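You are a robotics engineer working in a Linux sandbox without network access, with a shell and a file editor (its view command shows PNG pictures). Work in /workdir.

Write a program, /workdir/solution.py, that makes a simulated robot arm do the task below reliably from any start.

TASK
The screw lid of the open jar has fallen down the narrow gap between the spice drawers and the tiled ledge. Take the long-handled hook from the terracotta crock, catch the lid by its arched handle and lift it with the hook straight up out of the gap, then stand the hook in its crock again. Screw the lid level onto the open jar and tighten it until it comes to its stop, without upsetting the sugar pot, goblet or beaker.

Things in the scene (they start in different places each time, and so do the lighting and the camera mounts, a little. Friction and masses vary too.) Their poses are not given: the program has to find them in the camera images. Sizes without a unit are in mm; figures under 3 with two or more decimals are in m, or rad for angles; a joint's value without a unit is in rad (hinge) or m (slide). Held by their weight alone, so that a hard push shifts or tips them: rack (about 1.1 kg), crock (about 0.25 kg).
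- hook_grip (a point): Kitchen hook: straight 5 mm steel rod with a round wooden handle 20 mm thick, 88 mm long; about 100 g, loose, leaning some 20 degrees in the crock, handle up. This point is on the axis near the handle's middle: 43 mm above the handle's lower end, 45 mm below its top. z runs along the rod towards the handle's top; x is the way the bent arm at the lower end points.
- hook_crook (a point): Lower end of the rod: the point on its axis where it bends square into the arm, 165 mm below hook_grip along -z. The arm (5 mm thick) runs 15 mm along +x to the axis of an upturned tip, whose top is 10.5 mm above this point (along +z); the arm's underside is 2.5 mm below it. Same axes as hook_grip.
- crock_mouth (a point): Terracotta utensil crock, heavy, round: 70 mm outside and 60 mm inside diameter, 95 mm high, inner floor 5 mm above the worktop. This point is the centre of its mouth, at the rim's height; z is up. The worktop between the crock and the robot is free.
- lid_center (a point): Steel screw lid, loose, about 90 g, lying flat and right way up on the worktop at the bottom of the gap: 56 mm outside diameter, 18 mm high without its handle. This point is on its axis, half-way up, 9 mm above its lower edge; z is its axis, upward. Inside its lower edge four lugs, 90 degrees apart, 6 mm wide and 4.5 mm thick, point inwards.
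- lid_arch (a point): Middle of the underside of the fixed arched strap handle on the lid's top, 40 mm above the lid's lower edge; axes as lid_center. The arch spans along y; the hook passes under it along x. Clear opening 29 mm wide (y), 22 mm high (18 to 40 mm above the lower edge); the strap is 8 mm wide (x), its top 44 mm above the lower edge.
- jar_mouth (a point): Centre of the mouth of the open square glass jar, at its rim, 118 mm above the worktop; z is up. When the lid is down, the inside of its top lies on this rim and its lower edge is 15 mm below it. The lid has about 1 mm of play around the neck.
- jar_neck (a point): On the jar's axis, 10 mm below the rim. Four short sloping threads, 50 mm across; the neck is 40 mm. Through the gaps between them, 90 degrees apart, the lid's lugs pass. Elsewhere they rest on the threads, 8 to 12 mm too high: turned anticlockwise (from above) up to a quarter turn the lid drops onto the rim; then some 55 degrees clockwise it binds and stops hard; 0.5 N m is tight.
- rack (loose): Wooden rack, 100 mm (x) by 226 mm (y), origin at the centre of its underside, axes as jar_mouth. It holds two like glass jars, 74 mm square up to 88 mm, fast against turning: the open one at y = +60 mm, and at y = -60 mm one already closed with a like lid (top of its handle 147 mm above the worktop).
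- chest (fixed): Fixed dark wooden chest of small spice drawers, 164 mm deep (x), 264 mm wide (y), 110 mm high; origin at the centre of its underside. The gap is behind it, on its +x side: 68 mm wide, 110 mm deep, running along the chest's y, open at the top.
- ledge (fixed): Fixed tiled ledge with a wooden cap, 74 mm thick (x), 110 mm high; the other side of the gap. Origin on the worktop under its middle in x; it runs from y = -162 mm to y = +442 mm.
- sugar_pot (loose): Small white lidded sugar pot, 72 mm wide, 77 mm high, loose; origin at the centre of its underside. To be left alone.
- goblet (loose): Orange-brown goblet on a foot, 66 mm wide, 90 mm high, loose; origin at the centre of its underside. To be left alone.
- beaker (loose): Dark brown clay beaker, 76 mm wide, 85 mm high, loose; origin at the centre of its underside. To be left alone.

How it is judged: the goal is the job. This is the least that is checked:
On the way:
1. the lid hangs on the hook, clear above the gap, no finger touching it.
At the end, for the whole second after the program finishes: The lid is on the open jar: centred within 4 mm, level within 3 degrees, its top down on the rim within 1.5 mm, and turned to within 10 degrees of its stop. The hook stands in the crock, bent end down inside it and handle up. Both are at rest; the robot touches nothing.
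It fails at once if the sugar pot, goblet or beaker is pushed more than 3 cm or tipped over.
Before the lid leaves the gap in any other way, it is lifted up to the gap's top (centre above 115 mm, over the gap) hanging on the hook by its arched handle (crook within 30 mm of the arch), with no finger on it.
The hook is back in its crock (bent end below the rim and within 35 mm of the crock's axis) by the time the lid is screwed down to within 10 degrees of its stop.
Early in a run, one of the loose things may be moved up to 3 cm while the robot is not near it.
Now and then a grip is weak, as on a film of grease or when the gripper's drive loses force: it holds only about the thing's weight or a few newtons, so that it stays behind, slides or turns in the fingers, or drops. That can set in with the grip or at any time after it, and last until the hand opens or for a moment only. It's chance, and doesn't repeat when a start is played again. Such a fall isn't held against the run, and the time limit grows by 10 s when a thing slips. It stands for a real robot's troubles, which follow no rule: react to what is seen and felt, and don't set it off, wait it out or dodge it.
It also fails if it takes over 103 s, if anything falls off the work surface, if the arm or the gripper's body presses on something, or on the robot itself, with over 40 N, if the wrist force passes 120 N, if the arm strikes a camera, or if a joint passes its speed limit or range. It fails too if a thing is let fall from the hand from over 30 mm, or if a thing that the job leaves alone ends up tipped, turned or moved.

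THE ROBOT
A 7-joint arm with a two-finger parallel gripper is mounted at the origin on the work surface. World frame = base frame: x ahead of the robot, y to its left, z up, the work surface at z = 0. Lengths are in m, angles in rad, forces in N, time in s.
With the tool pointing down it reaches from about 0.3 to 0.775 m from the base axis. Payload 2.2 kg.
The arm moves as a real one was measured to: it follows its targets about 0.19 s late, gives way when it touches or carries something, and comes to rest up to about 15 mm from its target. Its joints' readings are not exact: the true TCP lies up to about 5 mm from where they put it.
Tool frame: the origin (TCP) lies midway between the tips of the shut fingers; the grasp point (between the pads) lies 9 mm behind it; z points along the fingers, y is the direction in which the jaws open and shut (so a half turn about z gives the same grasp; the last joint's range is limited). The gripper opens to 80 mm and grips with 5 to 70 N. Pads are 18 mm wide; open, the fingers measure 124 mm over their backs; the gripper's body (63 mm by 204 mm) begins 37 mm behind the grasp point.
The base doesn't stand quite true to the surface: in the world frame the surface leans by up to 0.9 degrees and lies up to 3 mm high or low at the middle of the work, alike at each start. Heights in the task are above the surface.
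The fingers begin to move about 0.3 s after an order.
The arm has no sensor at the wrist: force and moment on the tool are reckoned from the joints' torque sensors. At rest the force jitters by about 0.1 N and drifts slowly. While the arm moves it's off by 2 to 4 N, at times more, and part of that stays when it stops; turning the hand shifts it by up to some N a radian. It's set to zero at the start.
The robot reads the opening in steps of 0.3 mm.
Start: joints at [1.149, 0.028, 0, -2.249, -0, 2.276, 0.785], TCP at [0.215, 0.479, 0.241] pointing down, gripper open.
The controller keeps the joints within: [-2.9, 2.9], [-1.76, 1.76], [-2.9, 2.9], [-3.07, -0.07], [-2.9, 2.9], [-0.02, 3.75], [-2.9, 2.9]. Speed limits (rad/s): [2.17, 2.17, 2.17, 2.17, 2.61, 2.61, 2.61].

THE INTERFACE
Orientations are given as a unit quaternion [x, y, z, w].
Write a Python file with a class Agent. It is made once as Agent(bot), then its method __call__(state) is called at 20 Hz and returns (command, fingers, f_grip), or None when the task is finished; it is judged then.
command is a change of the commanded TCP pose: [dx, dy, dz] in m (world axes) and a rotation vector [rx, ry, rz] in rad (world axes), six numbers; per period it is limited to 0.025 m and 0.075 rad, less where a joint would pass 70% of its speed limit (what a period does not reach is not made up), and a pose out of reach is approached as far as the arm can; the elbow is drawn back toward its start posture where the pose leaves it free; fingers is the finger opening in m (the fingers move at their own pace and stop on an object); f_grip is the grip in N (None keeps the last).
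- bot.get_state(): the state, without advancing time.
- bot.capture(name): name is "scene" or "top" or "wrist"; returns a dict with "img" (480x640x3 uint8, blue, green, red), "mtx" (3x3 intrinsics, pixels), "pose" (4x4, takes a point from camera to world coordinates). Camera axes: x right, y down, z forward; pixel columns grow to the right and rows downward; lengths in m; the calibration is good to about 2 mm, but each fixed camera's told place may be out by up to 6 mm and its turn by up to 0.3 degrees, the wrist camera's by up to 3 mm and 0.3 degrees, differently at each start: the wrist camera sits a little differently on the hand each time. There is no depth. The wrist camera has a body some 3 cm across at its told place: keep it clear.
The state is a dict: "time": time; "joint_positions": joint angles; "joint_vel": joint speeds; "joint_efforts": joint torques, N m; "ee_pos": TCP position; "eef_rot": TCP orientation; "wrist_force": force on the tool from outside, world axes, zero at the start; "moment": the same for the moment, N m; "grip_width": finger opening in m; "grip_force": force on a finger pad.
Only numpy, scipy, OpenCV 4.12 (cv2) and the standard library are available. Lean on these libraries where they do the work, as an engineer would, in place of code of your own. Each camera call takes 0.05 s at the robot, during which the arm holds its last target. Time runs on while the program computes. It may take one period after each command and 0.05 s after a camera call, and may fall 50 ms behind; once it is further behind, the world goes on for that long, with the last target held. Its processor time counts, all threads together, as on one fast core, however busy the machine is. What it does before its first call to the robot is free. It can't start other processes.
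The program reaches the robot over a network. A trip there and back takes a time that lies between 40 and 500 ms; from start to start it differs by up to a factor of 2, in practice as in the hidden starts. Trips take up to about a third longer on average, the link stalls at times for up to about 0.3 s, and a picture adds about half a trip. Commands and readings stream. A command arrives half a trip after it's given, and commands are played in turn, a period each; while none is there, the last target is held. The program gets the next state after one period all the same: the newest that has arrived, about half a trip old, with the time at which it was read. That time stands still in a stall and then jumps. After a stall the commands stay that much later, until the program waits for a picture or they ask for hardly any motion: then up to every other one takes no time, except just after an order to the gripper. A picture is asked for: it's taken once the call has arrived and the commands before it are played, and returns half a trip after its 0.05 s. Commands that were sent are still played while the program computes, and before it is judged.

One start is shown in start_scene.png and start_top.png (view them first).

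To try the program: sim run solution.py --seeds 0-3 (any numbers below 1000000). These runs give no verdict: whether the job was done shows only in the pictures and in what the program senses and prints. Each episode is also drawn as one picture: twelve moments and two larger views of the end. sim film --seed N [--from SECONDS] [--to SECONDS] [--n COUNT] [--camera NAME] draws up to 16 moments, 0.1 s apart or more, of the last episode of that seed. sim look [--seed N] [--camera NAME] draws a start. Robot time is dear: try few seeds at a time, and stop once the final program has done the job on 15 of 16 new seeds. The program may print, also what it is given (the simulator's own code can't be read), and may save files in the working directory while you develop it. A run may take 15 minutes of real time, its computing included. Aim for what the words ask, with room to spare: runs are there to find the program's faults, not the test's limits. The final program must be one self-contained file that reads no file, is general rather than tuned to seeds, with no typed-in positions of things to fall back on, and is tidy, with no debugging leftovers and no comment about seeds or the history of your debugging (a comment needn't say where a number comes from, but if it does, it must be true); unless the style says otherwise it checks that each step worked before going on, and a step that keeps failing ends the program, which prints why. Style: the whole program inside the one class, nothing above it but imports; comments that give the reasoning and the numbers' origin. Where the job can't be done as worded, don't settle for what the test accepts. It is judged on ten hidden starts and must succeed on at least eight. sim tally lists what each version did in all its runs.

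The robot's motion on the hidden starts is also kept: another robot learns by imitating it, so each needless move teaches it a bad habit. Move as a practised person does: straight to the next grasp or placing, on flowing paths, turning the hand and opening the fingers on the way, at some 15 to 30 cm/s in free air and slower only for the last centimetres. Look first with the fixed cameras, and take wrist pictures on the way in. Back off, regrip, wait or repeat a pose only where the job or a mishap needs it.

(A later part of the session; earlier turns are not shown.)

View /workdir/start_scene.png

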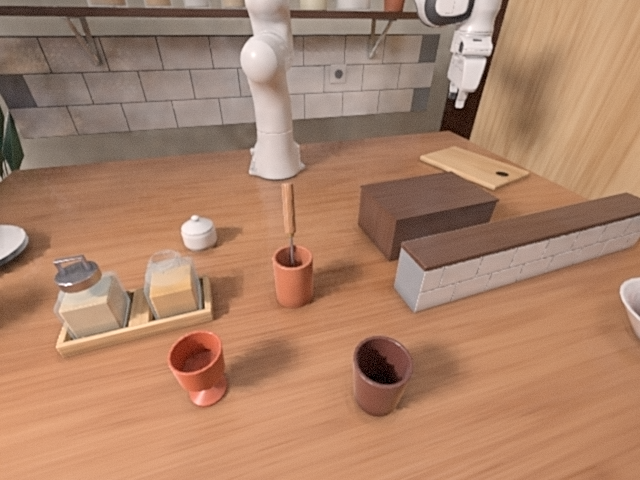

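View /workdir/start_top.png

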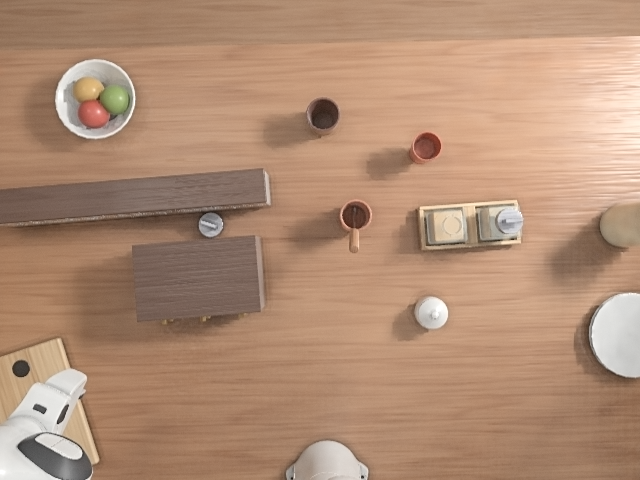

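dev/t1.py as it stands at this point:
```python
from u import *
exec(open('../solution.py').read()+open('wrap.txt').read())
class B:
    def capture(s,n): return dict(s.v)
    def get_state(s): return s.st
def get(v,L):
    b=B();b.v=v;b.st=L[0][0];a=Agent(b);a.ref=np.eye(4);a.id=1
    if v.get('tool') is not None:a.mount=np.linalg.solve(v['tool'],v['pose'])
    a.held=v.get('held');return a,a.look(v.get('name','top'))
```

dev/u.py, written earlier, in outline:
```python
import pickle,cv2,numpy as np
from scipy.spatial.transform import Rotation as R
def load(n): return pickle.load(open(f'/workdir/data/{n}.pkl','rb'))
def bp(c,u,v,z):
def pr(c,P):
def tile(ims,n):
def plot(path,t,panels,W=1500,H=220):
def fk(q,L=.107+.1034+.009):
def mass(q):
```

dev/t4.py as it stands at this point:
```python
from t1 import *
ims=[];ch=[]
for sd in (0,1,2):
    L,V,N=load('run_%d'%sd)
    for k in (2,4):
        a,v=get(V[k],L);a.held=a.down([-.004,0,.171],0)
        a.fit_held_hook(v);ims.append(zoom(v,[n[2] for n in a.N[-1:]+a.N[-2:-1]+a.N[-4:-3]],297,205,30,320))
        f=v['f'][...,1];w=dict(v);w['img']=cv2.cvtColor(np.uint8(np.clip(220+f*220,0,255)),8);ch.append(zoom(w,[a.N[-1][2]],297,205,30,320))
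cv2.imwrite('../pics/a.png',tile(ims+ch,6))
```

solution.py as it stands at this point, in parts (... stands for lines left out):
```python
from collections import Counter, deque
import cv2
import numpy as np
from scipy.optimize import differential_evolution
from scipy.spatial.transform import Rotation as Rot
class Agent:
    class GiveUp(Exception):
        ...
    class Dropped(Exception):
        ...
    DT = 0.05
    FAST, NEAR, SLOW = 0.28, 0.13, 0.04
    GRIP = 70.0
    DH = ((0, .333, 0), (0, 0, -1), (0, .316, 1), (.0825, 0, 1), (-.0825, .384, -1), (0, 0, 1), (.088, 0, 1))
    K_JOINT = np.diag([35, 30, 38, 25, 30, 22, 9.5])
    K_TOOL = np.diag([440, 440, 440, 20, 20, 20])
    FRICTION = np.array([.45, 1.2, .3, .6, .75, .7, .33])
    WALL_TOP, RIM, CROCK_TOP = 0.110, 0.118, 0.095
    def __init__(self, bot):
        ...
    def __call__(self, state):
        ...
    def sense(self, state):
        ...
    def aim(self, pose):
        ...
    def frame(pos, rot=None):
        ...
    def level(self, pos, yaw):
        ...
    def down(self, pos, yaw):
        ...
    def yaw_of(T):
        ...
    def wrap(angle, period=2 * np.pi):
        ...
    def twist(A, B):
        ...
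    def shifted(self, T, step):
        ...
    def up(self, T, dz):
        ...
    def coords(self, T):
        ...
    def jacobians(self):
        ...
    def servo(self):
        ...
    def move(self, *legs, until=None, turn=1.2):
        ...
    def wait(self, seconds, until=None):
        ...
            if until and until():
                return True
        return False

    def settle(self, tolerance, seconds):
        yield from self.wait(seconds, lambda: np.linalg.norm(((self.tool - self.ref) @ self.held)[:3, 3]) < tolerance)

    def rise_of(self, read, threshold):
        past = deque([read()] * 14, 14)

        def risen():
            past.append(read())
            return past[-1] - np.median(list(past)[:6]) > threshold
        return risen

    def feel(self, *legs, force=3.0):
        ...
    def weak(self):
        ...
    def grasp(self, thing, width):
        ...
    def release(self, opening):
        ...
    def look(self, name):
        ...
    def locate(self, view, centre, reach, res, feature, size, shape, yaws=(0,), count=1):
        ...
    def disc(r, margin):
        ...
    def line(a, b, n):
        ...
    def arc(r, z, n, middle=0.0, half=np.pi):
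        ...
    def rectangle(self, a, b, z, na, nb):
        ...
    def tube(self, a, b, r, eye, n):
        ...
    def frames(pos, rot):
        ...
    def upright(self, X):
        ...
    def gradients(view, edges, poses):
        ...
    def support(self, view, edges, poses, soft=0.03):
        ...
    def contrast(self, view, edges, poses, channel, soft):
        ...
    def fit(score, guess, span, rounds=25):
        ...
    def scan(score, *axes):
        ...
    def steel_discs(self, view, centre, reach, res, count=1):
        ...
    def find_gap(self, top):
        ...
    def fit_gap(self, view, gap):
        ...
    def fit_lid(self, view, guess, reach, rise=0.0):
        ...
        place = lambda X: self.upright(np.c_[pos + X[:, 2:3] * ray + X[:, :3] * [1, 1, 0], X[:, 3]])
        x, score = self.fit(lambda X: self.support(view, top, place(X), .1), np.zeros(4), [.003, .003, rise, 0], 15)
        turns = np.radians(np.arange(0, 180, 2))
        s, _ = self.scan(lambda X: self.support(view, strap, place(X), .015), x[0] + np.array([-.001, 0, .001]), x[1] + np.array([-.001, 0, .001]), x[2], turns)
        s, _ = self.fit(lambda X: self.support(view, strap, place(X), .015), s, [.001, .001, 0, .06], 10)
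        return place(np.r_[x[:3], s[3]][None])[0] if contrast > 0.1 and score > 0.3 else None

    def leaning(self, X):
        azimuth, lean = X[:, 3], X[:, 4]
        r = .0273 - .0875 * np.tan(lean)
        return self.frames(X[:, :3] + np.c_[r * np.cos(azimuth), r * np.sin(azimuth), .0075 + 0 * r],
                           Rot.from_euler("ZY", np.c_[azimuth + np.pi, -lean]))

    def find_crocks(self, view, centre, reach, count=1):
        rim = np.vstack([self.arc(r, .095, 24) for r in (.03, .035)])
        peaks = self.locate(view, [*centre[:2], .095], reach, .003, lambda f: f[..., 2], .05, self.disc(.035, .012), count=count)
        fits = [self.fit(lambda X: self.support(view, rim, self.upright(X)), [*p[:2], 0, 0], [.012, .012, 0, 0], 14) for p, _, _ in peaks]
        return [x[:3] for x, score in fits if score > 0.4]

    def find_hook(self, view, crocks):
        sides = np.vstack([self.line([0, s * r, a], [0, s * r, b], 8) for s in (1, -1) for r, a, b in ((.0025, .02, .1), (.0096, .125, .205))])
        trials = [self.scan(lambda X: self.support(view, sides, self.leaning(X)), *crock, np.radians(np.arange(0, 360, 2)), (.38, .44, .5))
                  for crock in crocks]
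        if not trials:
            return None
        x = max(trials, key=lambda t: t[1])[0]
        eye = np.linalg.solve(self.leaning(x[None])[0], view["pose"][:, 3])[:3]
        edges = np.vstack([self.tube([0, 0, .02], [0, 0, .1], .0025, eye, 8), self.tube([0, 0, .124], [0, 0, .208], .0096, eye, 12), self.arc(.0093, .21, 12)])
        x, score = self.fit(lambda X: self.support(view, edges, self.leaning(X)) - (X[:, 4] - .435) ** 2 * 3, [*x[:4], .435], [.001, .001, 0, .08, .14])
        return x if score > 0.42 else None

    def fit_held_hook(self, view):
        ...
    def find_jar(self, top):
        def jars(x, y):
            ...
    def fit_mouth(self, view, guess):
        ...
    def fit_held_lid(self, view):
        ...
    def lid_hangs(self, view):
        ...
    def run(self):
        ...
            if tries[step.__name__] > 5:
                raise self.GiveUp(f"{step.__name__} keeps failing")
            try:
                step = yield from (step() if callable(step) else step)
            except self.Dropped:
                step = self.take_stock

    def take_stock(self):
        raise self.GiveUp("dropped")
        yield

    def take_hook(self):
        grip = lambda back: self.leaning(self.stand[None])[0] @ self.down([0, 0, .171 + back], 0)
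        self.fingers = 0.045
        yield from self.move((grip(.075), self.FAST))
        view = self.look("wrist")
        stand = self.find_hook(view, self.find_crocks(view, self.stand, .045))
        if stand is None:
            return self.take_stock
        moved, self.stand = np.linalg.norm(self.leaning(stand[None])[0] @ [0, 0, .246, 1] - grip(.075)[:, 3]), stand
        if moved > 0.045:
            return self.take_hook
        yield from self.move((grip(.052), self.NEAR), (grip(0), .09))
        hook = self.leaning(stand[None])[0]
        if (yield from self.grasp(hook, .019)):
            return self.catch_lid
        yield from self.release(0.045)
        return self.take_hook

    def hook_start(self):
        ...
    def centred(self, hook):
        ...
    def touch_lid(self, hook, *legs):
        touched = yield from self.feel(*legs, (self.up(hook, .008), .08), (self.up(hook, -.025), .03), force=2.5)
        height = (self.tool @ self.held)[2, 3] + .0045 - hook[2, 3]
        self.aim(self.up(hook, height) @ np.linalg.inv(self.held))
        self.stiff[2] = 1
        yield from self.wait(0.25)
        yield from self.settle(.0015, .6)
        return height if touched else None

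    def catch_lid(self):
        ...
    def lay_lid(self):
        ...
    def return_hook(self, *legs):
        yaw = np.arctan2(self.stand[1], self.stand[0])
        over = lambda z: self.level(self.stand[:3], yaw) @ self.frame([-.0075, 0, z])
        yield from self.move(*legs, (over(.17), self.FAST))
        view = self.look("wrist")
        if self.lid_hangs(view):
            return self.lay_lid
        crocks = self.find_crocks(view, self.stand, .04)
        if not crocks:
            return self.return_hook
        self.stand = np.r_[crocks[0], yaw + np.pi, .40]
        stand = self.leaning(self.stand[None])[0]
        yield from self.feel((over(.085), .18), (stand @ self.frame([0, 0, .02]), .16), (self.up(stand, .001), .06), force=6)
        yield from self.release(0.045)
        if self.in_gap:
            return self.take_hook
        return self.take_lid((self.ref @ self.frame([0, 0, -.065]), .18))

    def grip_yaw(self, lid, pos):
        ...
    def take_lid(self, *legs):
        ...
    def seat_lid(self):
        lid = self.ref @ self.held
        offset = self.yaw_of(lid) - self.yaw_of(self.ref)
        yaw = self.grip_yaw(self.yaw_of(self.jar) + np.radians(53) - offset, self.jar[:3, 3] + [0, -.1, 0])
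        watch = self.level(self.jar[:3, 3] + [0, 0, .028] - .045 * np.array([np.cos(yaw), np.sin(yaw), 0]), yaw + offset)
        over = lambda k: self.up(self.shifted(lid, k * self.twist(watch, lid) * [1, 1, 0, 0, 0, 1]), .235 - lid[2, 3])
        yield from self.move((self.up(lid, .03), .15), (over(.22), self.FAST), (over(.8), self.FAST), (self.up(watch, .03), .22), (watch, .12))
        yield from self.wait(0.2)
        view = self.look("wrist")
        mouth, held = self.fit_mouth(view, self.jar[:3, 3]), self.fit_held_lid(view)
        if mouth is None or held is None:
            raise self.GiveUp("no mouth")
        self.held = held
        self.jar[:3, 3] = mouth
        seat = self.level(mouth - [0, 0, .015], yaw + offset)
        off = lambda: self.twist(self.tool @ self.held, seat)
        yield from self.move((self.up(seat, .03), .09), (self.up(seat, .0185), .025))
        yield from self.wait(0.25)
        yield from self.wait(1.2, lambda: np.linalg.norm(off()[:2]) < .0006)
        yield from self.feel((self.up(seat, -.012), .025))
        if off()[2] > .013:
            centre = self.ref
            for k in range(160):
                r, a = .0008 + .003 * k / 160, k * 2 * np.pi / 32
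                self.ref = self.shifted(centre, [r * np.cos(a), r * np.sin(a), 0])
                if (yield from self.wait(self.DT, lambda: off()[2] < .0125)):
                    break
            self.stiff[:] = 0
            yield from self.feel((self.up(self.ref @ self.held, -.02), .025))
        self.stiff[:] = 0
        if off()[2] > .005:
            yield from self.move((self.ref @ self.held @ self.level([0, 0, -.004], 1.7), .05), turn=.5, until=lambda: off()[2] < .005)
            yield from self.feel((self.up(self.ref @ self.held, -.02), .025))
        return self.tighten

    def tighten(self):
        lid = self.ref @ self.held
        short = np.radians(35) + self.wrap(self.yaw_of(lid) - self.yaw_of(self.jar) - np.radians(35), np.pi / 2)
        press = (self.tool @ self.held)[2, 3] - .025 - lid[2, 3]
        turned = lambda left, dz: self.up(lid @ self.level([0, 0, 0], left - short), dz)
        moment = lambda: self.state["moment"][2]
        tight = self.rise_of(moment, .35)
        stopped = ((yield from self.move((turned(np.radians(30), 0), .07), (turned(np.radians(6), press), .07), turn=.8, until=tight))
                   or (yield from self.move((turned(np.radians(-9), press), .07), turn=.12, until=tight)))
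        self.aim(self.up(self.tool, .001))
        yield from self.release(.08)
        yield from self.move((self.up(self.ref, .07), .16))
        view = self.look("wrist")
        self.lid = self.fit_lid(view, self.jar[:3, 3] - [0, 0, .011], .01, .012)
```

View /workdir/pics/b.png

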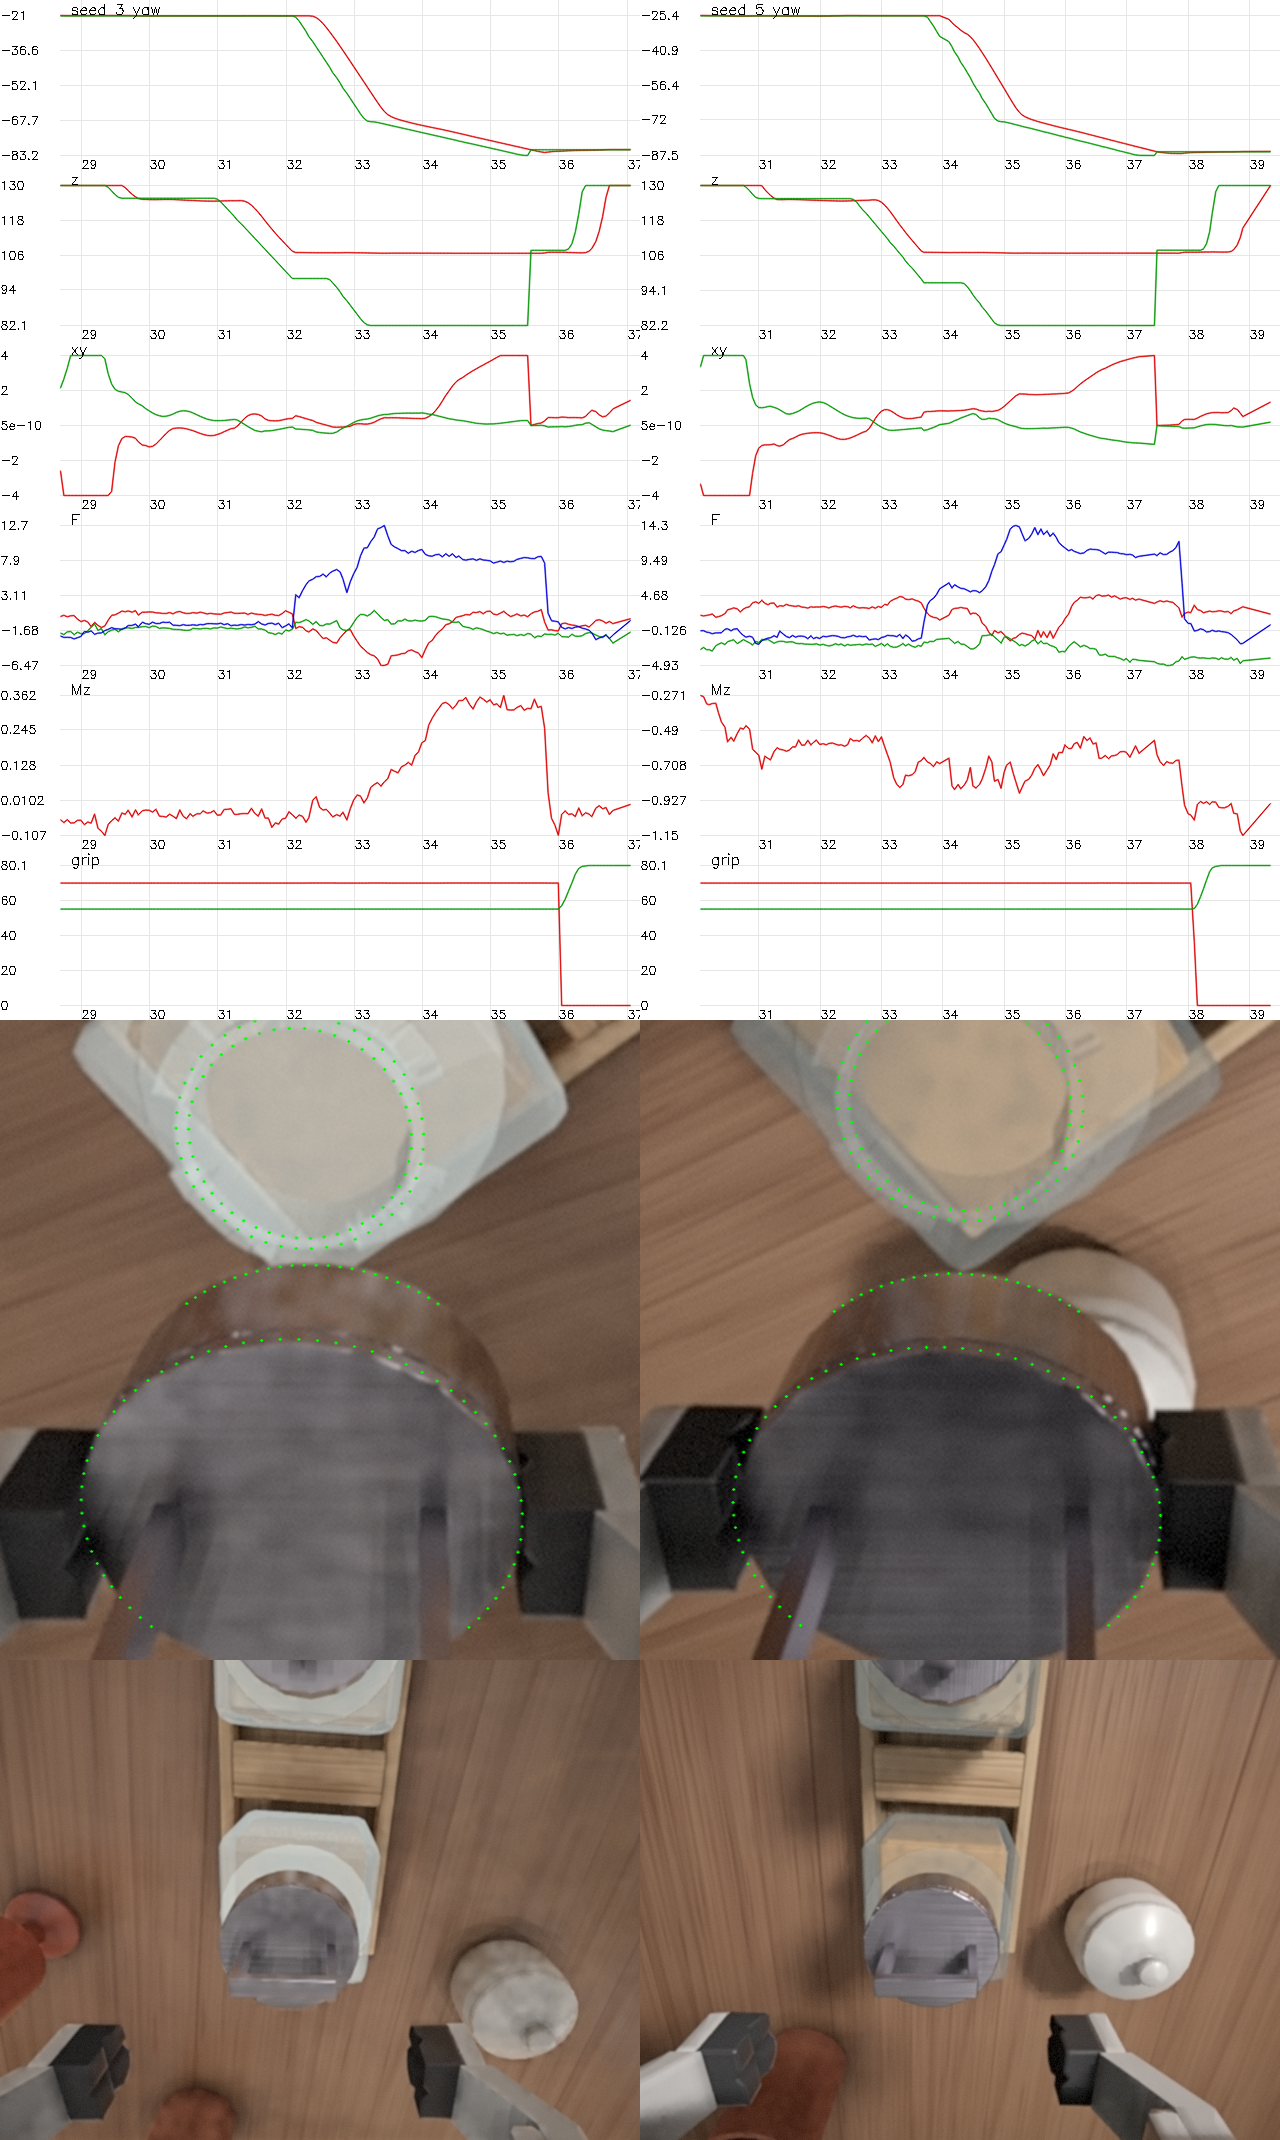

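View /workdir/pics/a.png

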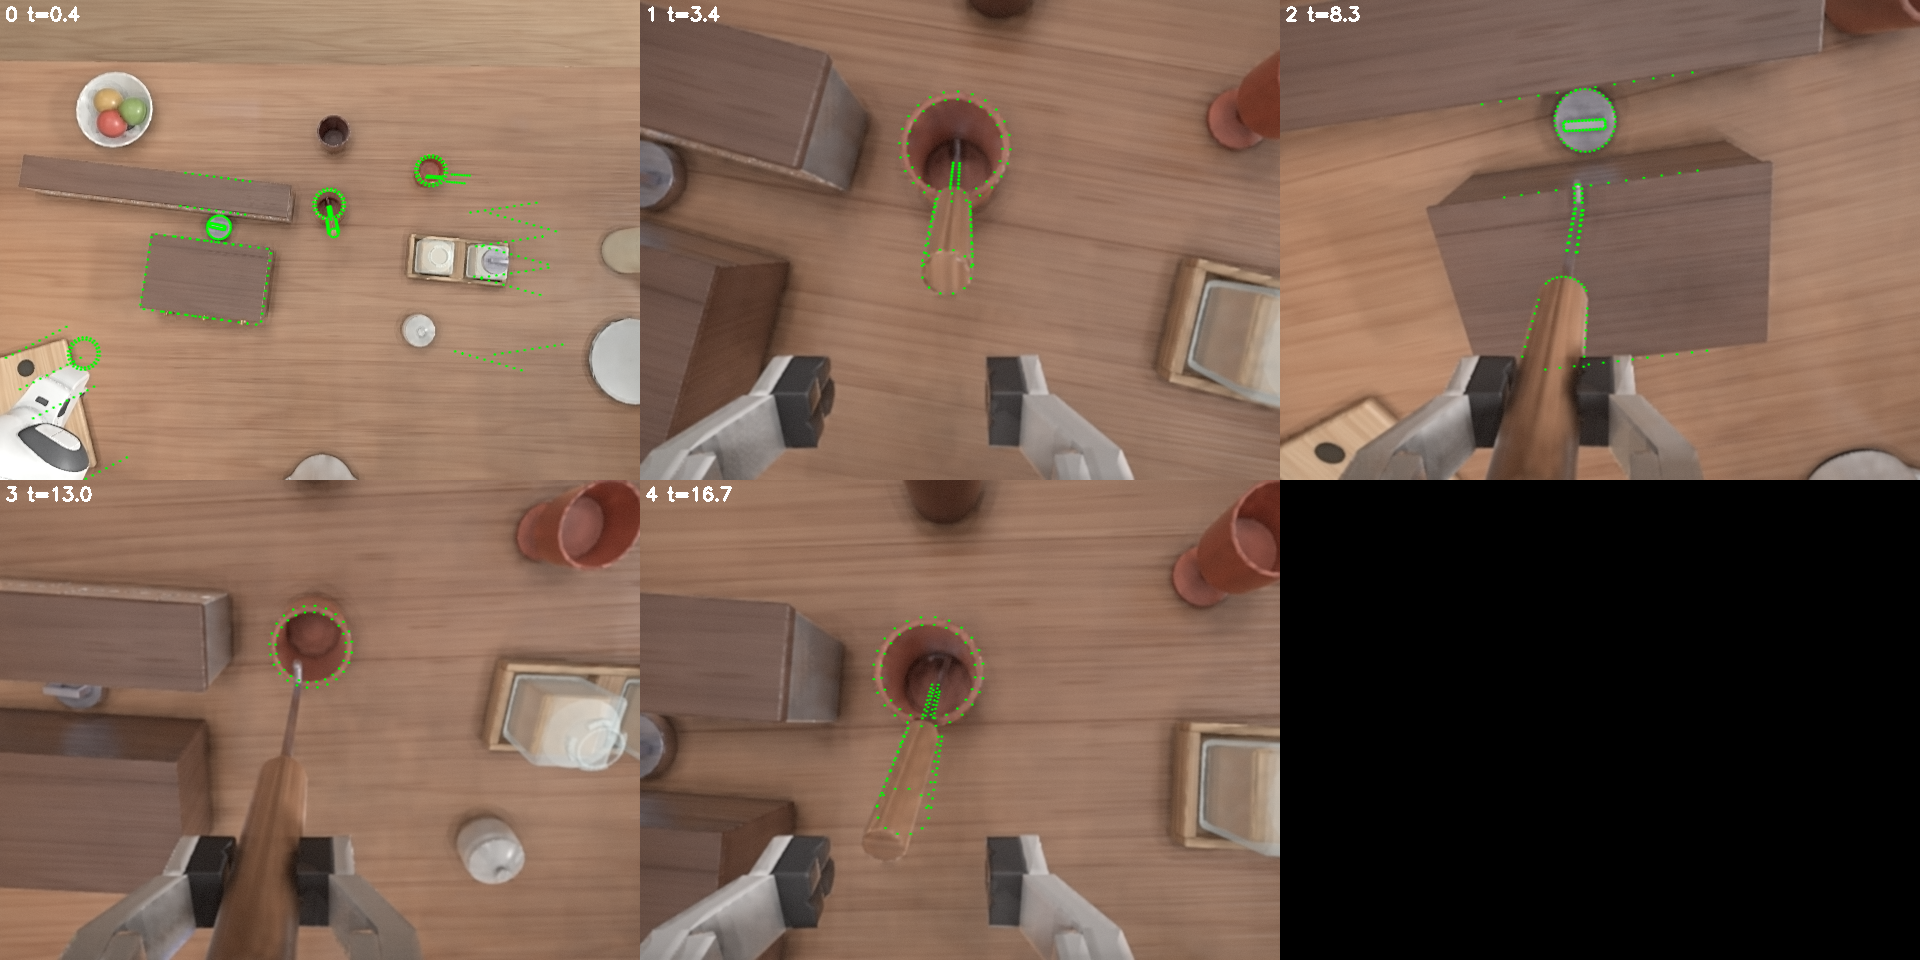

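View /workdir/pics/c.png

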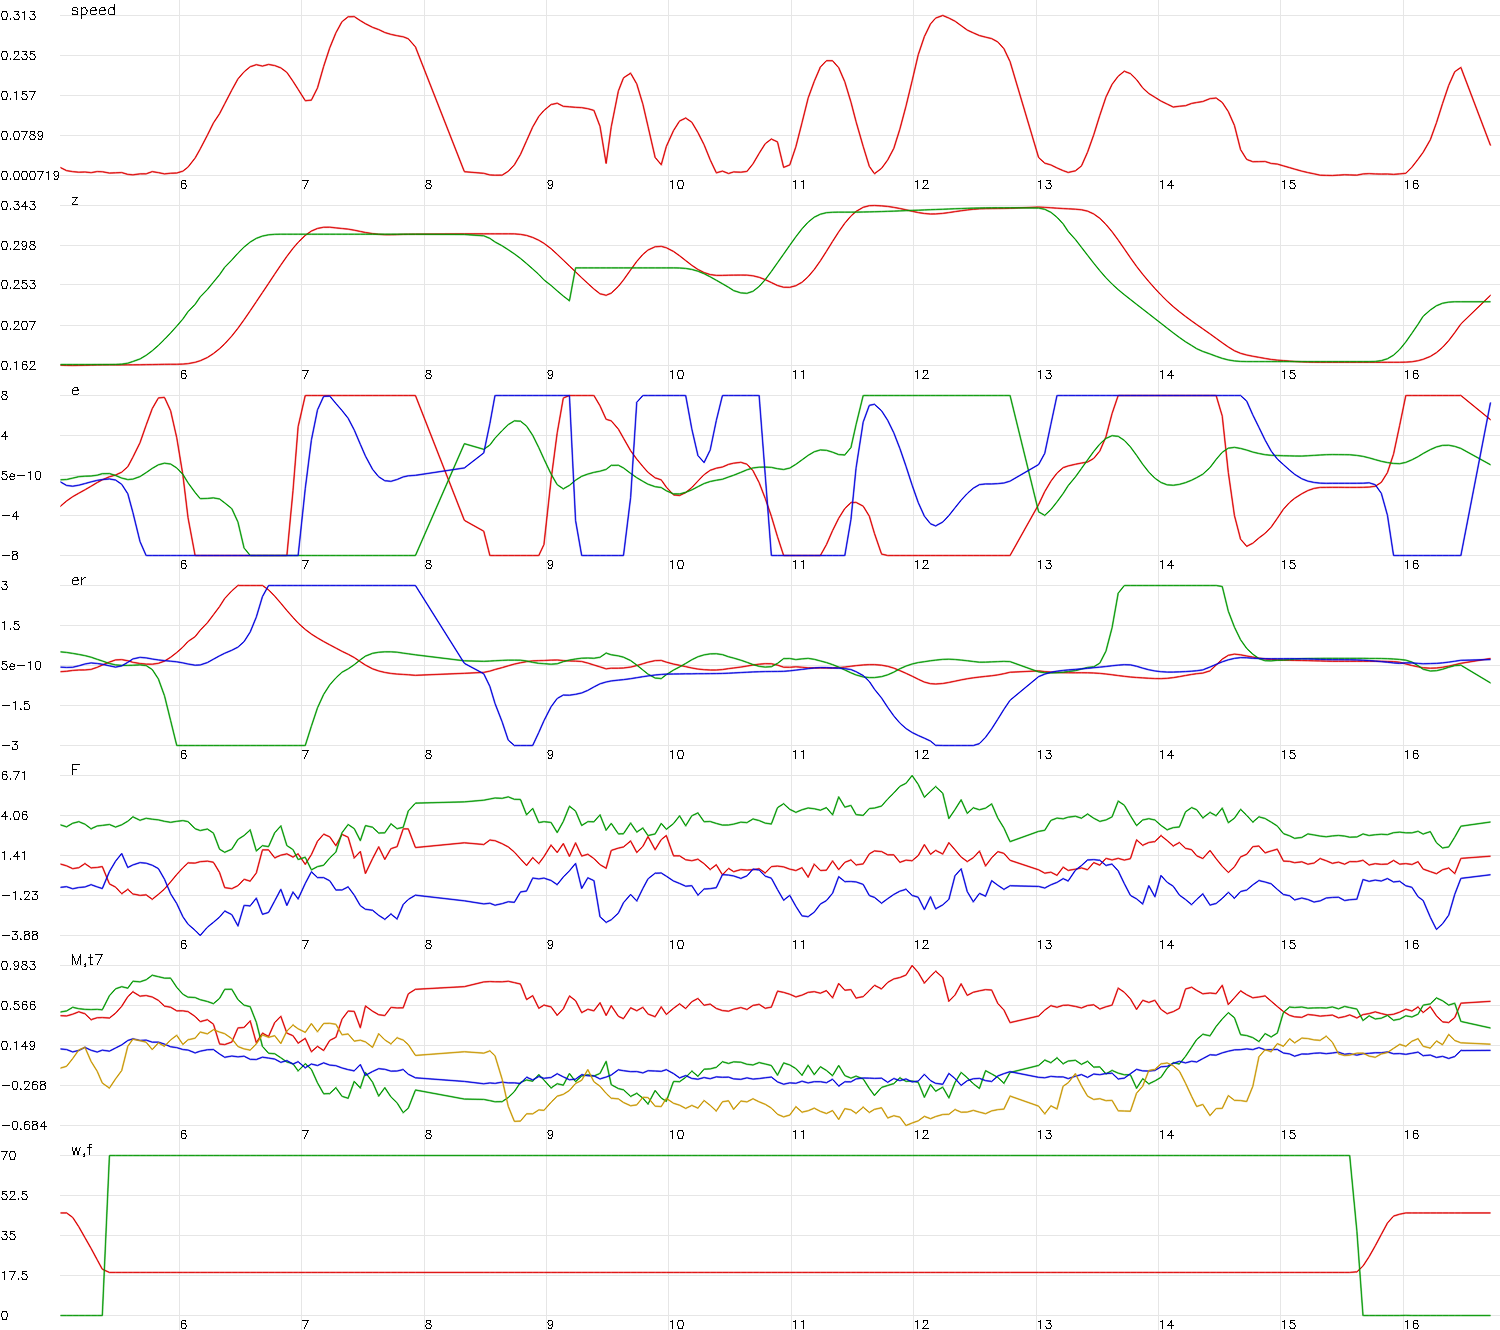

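```bash
cd /workdir; python3 - <<'E'
s=open('solution.py').read()
def rep(a,b,new):
    global s
    i=s.index(a);j=s.index(b,i) if b else len(s);s=s[:i]+new+s[j:]
rep("    def rise_of","    def weak",'''    def rise_of(self, read):
        past = deque([read()] * 14, 14)

        def rise():
            past.append(read())
            return past[-1] - np.median(list(past)[:6])
        return rise

    def feel(self, *legs):
        rise = self.rise_of(lambda: self.state["wrist_force"][2])
        halted = lambda: np.linalg.norm(self.jacobians()[0][:3] @ self.state["joint_vel"]) < 0.012
        touched = lambda: rise() > (2.5 if halted() else 7)
        self.stiff[2] = 0
        return (yield from self.move(*legs, until=touched)) or (yield from self.wait(0.4, touched))

''')
s=s.replace(", force=2.5)",")").replace(", force=6)",")")
rep("    def leaning","    def find_crocks",'''    def leaning(self, X):
        azimuth, lean, skew = X[:, 3:6].T
        rot = Rot.from_euler("ZY", np.c_[azimuth + skew + np.pi, -lean])
        rim = X[:, :3] + np.c_[.0273 * np.cos(azimuth), .0273 * np.sin(azimuth), .095 + 0 * lean]
        return self.frames(rim - rot.apply([0, 0, 1]) * .0875 / np.cos(lean)[:, None], rot)

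''')
s=s.replace("np.radians(np.arange(0, 360, 2)), (.38, .44, .5))","np.radians(np.arange(0, 360, 2)), (.38, .44, .53), (-.15, 0, .15))")
s=s.replace("- (X[:, 4] - .435) ** 2 * 3, [*x[:4], .435], [.001, .001, 0, .08, .14])","- (X[:, 4] - .435) ** 2 - .2 * X[:, 5] ** 2, [*x[:4], .46, x[5]], [0, 0, 0, .12, .12, .2], 30)")
s=s.replace("yaw + np.pi, .40]","yaw + np.pi, .40, 0]")
s=s.replace("(self.up(seat, .03), .09), (self.up(seat, .0185), .025))","(self.up(seat, .026), .09), (self.up(seat, .0175), .012))")
s=s.replace("        yield from self.wait(0.25)\n        yield from self.wait(1.2, lambda: np.linalg.norm(off()[:2]) < .0006)","        yield from self.wait(1.5, lambda: np.linalg.norm(off()[:2]) < .0006)")
rep("        press = (self.tool","        self.aim(self.up(self.tool, .001))",'''        press = (self.tool @ self.held)[2, 3] - .02 - lid[2, 3]
        turned = lambda left: self.up(lid @ self.level([0, 0, 0], np.radians(left) - short), press)
        rise = self.rise_of(lambda: self.state["moment"][2])
        left = lambda: short + self.wrap(self.yaw_of(self.tool @ self.held) - self.yaw_of(lid))
        tight = lambda: rise() > (.14 if left() < np.radians(5) else .4)
        stopped = ((yield from self.move((turned(max(7, np.degrees(short) - 20)), .06), (turned(7), .06), turn=.8, until=tight))
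                   or (yield from self.move((turned(-6), .06), turn=.12, until=tight)))
''')
rep("    def take_stock","    def take_hook",'''    def take_stock(self):
        self.held, self.fingers = None, .045
        self.stiff[:] = 1
        self.look("wrist")
        yield from self.move((self.up(self.ref, max(0, .34 - self.ref[2, 3])), .2))
        self.look("wrist")
        yield from self.move((self.up(self.home, .1), self.FAST))
        self.look("top")
        self.look("scene")
        raise self.GiveUp("dropped")

''')
open('solution.py','w').write(s)
E
cat > dev/inj.txt <<'E'


_Log = Agent
class Agent(_Log):
    PLAN=@PLAN@
    t0=None;done=False
    def __call__(s, st):
        r=super().__call__(st)
        p=s.PLAN.get(s.id)
        if r is None or not p: return r
        g=s.job.gi_yieldfrom;names=[]
        while g is not None: names.append(g.gi_code.co_name);g=g.gi_yieldfrom
        if s.t0 is None and p[0] in names: s.t0=st['time']
        if s.t0 is not None and not s.done and st['time']>s.t0+p[1]:
            if s.held is None or st['time']>s.t0+p[1]+p[3]: s.done=True
            else:
                if not hasattr(s,'said'): s.said=print('%.2f INJECT'%st['time'],p)
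                return (r[0],s.width+.003,r[2]) if p[2]=='drop' else (r[0],r[1],p[2])
        return r
E
cat > inj.sh <<'E'
#!/bin/bash
# usage: inj.sh seeds "{seed:(step,delay,kind,duration)}"
cd /workdir; python3 - "$2" <<'P'
import sys,pickle,zlib
plan={'%08x'%zlib.crc32(pickle.load(open('data/start_%d.pkl'%k,'rb'))['top']['pose'].tobytes()):v for k,v in eval(sys.argv[1]).items()}
open('dev/dbg.py','w').write(open('solution.py').read()+open('dev/wrap.txt').read()+open('dev/inj.txt').read().replace('@PLAN@',repr(plan)))
P
sim run dev/dbg.py --seeds $1 > last.log; cat last.log >> all.log
awk '/^seed [0-9]+:/{s=$2; sub(":","",s)} /^ *ID /{print "mv data/tmp_"$2".pkl data/run_"s".pkl"}' last.log | sh
grep -v "^ *ID " last.log
E
chmod +x inj.sh; cd dev; cat > t5.py <<'E'
from t1 import *
ims=[]
for sd,k in ((4,1),(4,4),(3,1),(5,1)):
    L,V,N=load('run_%d'%sd)
    a,v=get(V[k],L);c=[e for n,j,e in N if j==k][0].mean((0,1));x=a.find_hook(v,a.find_crocks(v,c,.045));ims.append(zoom(v,[n[2] for n in a.N[-1:]],295,240,150,480))
cv2.imwrite('../pics/a.png',tile(ims,4))
E
python3 t5.py; cd ..; ./inj.sh 6-13 "{6:('catch_lid',1.0,'drop',.3),7:('catch_lid',2.0,'drop',.3),8:('touch_lid',1.0,'drop',.3),9:('touch_lid',3.6,'drop',.3),10:('lay_lid',.8,'drop',.3),11:('return_hook',1.3,'drop',.3),12:('seat_lid',.7,'drop',.3),13:('seat_lid',1.6,'drop',.3)}" | grep -E "seed|INJ|->|peaks|Err|Giv"
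```

```bash
cd /workdir/dev; cp ../pics/a.png ../pics/c.png; mkdir -p ../data/drops; for s in 6 7 8 9 10 11 12 13; do cp ../data/run_$s.pkl ../data/drops/a$s.pkl; done; python3 -c "
from u import *
ims=[]
for sd in range(6,14):
    L,V,N=load('run_%d'%sd);ims+=[cv2.resize(V[-3]['img'],(400,300)),V[-2]['img'][70:370,100:520],V[-1]['img'][130:430,60:540]]
cv2.imwrite('../pics/a.png',np.vstack([np.hstack(ims[i:i+3]) for i in range(0,12,3)]));cv2.imwrite('../pics/b.png',np.vstack([np.hstack(ims[i:i+3]) for i in range(12,24,3)]))"
```

View /workdir/pics/a.png

View /workdir/pics/b.png

View /workdir/pics/c.png

```text
0.43   find_crocks ([ 0.6427 -0.0071 -0.    ]) L0.25 0.56 
0.43   find_hook [ 0.6427 -0.0071 -0.      3.3127  0.42    0.002 ] 0.55 0.53 
0.43   find_crocks ([ 0.6404 -0.0055 -0.    ]) L0.25 0.62 
0.43   find_hook [ 0.6404 -0.0055  0.      3.1539  0.5663 -0.1981] 0.48 0.48 
0.35   find_crocks ([ 0.6004 -0.0284  0.    ]) L0.30 0.62 
0.35   find_hook [ 0.6004 -0.0284  0.      2.8582  0.4366  0.0007] 0.6 0.58 
0.38   find_crocks ([ 0.6091 -0.0437  0.    ]) L0.39 0.62 
0.38   find_hook [ 0.6091 -0.0437 -0.      2.5199  0.432  -0.0106] 0.75 0.71 
seed 6: ran (13.32 s, 0.48 s of it while the program computed)
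  peaks (forces smoothed over 0.04 s; joint_speed as a share of its limit): {'wrist_N': 2.1, 'joint_speed': 0.53}
    5.80 grasp -> True 
    5.80 take_hook -> catch_lid 
    6.84 INJECT ('catch_lid', 1.0, 'drop', 0.3)
    7.29 catch_lid -> return_hook 
    Giving up: dropped
seed 7: ran (13.42 s, 0.31 s of it while the program computed)
  peaks (forces smoothed over 0.04 s; joint_speed as a share of its limit): {'wrist_N': 2.18, 'joint_speed': 0.64}
    5.48 grasp -> True 
    5.48 take_hook -> catch_lid 
    7.53 INJECT ('catch_lid', 2.0, 'drop', 0.3)
    7.98 catch_lid -> return_hook 
    Giving up: dropped
seed 8: ran (16.23 s, 0.49 s of it while the program computed)
  peaks (forces smoothed over 0.04 s; joint_speed as a share of its limit): {'wrist_N': 2.25, 'joint_speed': 0.6}
    5.76 grasp -> True 
    5.76 take_hook -> catch_lid 
    9.62 INJECT ('touch_lid', 1.0, 'drop', 0.3)
    Giving up: dropped
seed 9: ran (49.48 s, 0.68 s of it while the program computed)
  peaks (forces smoothed over 0.04 s; joint_speed as a share of its limit): {'wrist_N': 13.76, 'joint_speed': 0.7}
    5.36 grasp -> True 
    5.36 take_hook -> catch_lid 
    6.01 catch_lid -> return_hook 
    9.45 feel -> False <[ 0.6117 -0.0313  0.0115] yaw -2.6>
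    10.06 return_hook -> take_hook 
    13.05 grasp -> True 
    13.05 take_hook -> catch_lid 
    16.15 catch_lid -> catch_lid 
    20.60 feel -> True <[0.5978 0.2096 0.018 ] yaw 106.2>
    21.15 touch_lid -> -0.002528 
    22.00 INJECT ('touch_lid', 3.6, 'drop', 0.3)
    24.18 catch_lid -> lay_lid 
    25.98 feel -> True <[0.4869 0.1802 0.1348] yaw 97.8>
    26.57 touch_lid -> 0.004287 
    26.57 lay_lid -> return_hook 
    31.75 feel -> False <[ 0.5992 -0.0292  0.0117] yaw -3.2>
    32.35 return_hook -> take_lid 
    37.39 grasp -> True 
    37.39 take_lid -> seat_lid 
    43.36 feel -> True <[ 0.4998 -0.2415  0.1022] yaw 62.3>
    43.36 seat_lid -> tighten 
    48.05 tighten -> None final [ 0.0045 -0.0038 -0.0016] rel -4.1
seed 10: ran (19.71 s, 0.36 s of it while the program computed)
  peaks (forces smoothed over 0.04 s; joint_speed as a share of its limit): {'wrist_N': 3.67, 'joint_speed': 0.6}
    5.40 grasp -> True 
    5.40 take_hook -> catch_lid 
    9.95 feel -> True <[0.5799 0.2968 0.0238] yaw -33.3>
    10.81 touch_lid -> 0.003345 
    13.65 catch_lid -> lay_lid 
    14.20 INJECT ('lay_lid', 0.8, 'drop', 0.3)
    Giving up: dropped
seed 11: ran (20.02 s, 0.51 s of it while the program computed)
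  peaks (forces smoothed over 0.04 s; joint_speed as a share of its limit): {'wrist_N': 10.5, 'joint_speed': 0.53}
    5.27 grasp -> True 
    5.27 take_hook -> catch_lid 
    9.54 feel -> True <[0.5346 0.258  0.0462] yaw -4.2>
    10.39 touch_lid -> 0.02566 
    11.43 catch_lid -> return_hook 
    12.78 INJECT ('return_hook', 1.3, 'drop', 0.3)
    Giving up: dropped
seed 12: ran (33.52 s, 0.48 s of it while the program computed)
  peaks (forces smoothed over 0.04 s; joint_speed as a share of its limit): {'wrist_N': 5.85, 'joint_speed': 0.48}
    5.08 grasp -> True 
    5.08 take_hook -> catch_lid 
    10.13 feel -> True <[0.5461 0.3275 0.0199] yaw 3.6>
    10.72 touch_lid -> -0.0005623 
    13.64 catch_lid -> lay_lid 
    15.79 feel -> True <[0.4456 0.2416 0.129 ] yaw 17.2>
    16.29 touch_lid -> -0.001534 
    16.29 lay_lid -> return_hook 
    21.09 feel -> False <[ 0.6184 -0.0097  0.0077] yaw -0.6>
    21.68 return_hook -> take_lid 
    26.07 grasp -> True 
    26.07 take_lid -> seat_lid 
    26.82 INJECT ('seat_lid', 0.7, 'drop', 0.3)
    Giving up: dropped
seed 13: ran (35.4 s, 0.28 s of it while the program computed)
  peaks (forces smoothed over 0.04 s; joint_speed as a share of its limit): {'wrist_N': 4.43, 'joint_speed': 0.53}
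    5.04 grasp -> True 
    5.04 take_hook -> catch_lid 
    10.19 feel -> True <[0.5864 0.3179 0.0205] yaw 52.3>
    10.99 touch_lid -> -3.566e-05 
    13.82 catch_lid -> lay_lid 
    15.93 feel -> True <[0.4739 0.2325 0.1294] yaw 17.1>
    16.38 touch_lid -> -0.001063 
    16.38 lay_lid -> return_hook 
    21.26 feel -> False <[ 0.6206 -0.0786  0.0073] yaw -6.9>
    21.81 return_hook -> take_lid 
    26.49 grasp -> True 
    26.49 take_lid -> seat_lid 
    28.14 INJECT ('seat_lid', 1.6, 'drop', 0.3)
    Giving up: dropped
seed 6 drawn, picture: /workdir/pics/film_57_6.png
seed 7 drawn, picture: /workdir/pics/film_57_7.png
seed 8 drawn, picture: /workdir/pics/film_57_8.png
seed 9 drawn, picture: /workdir/pics/film_57_9.png
seed 10 drawn, picture: /workdir/pics/film_57_10.png
seed 11 drawn, picture: /workdir/pics/film_57_11.png
seed 12 drawn, picture: /workdir/pics/film_57_12.png
seed 13 drawn, picture: /workdir/pics/film_57_13.png
```

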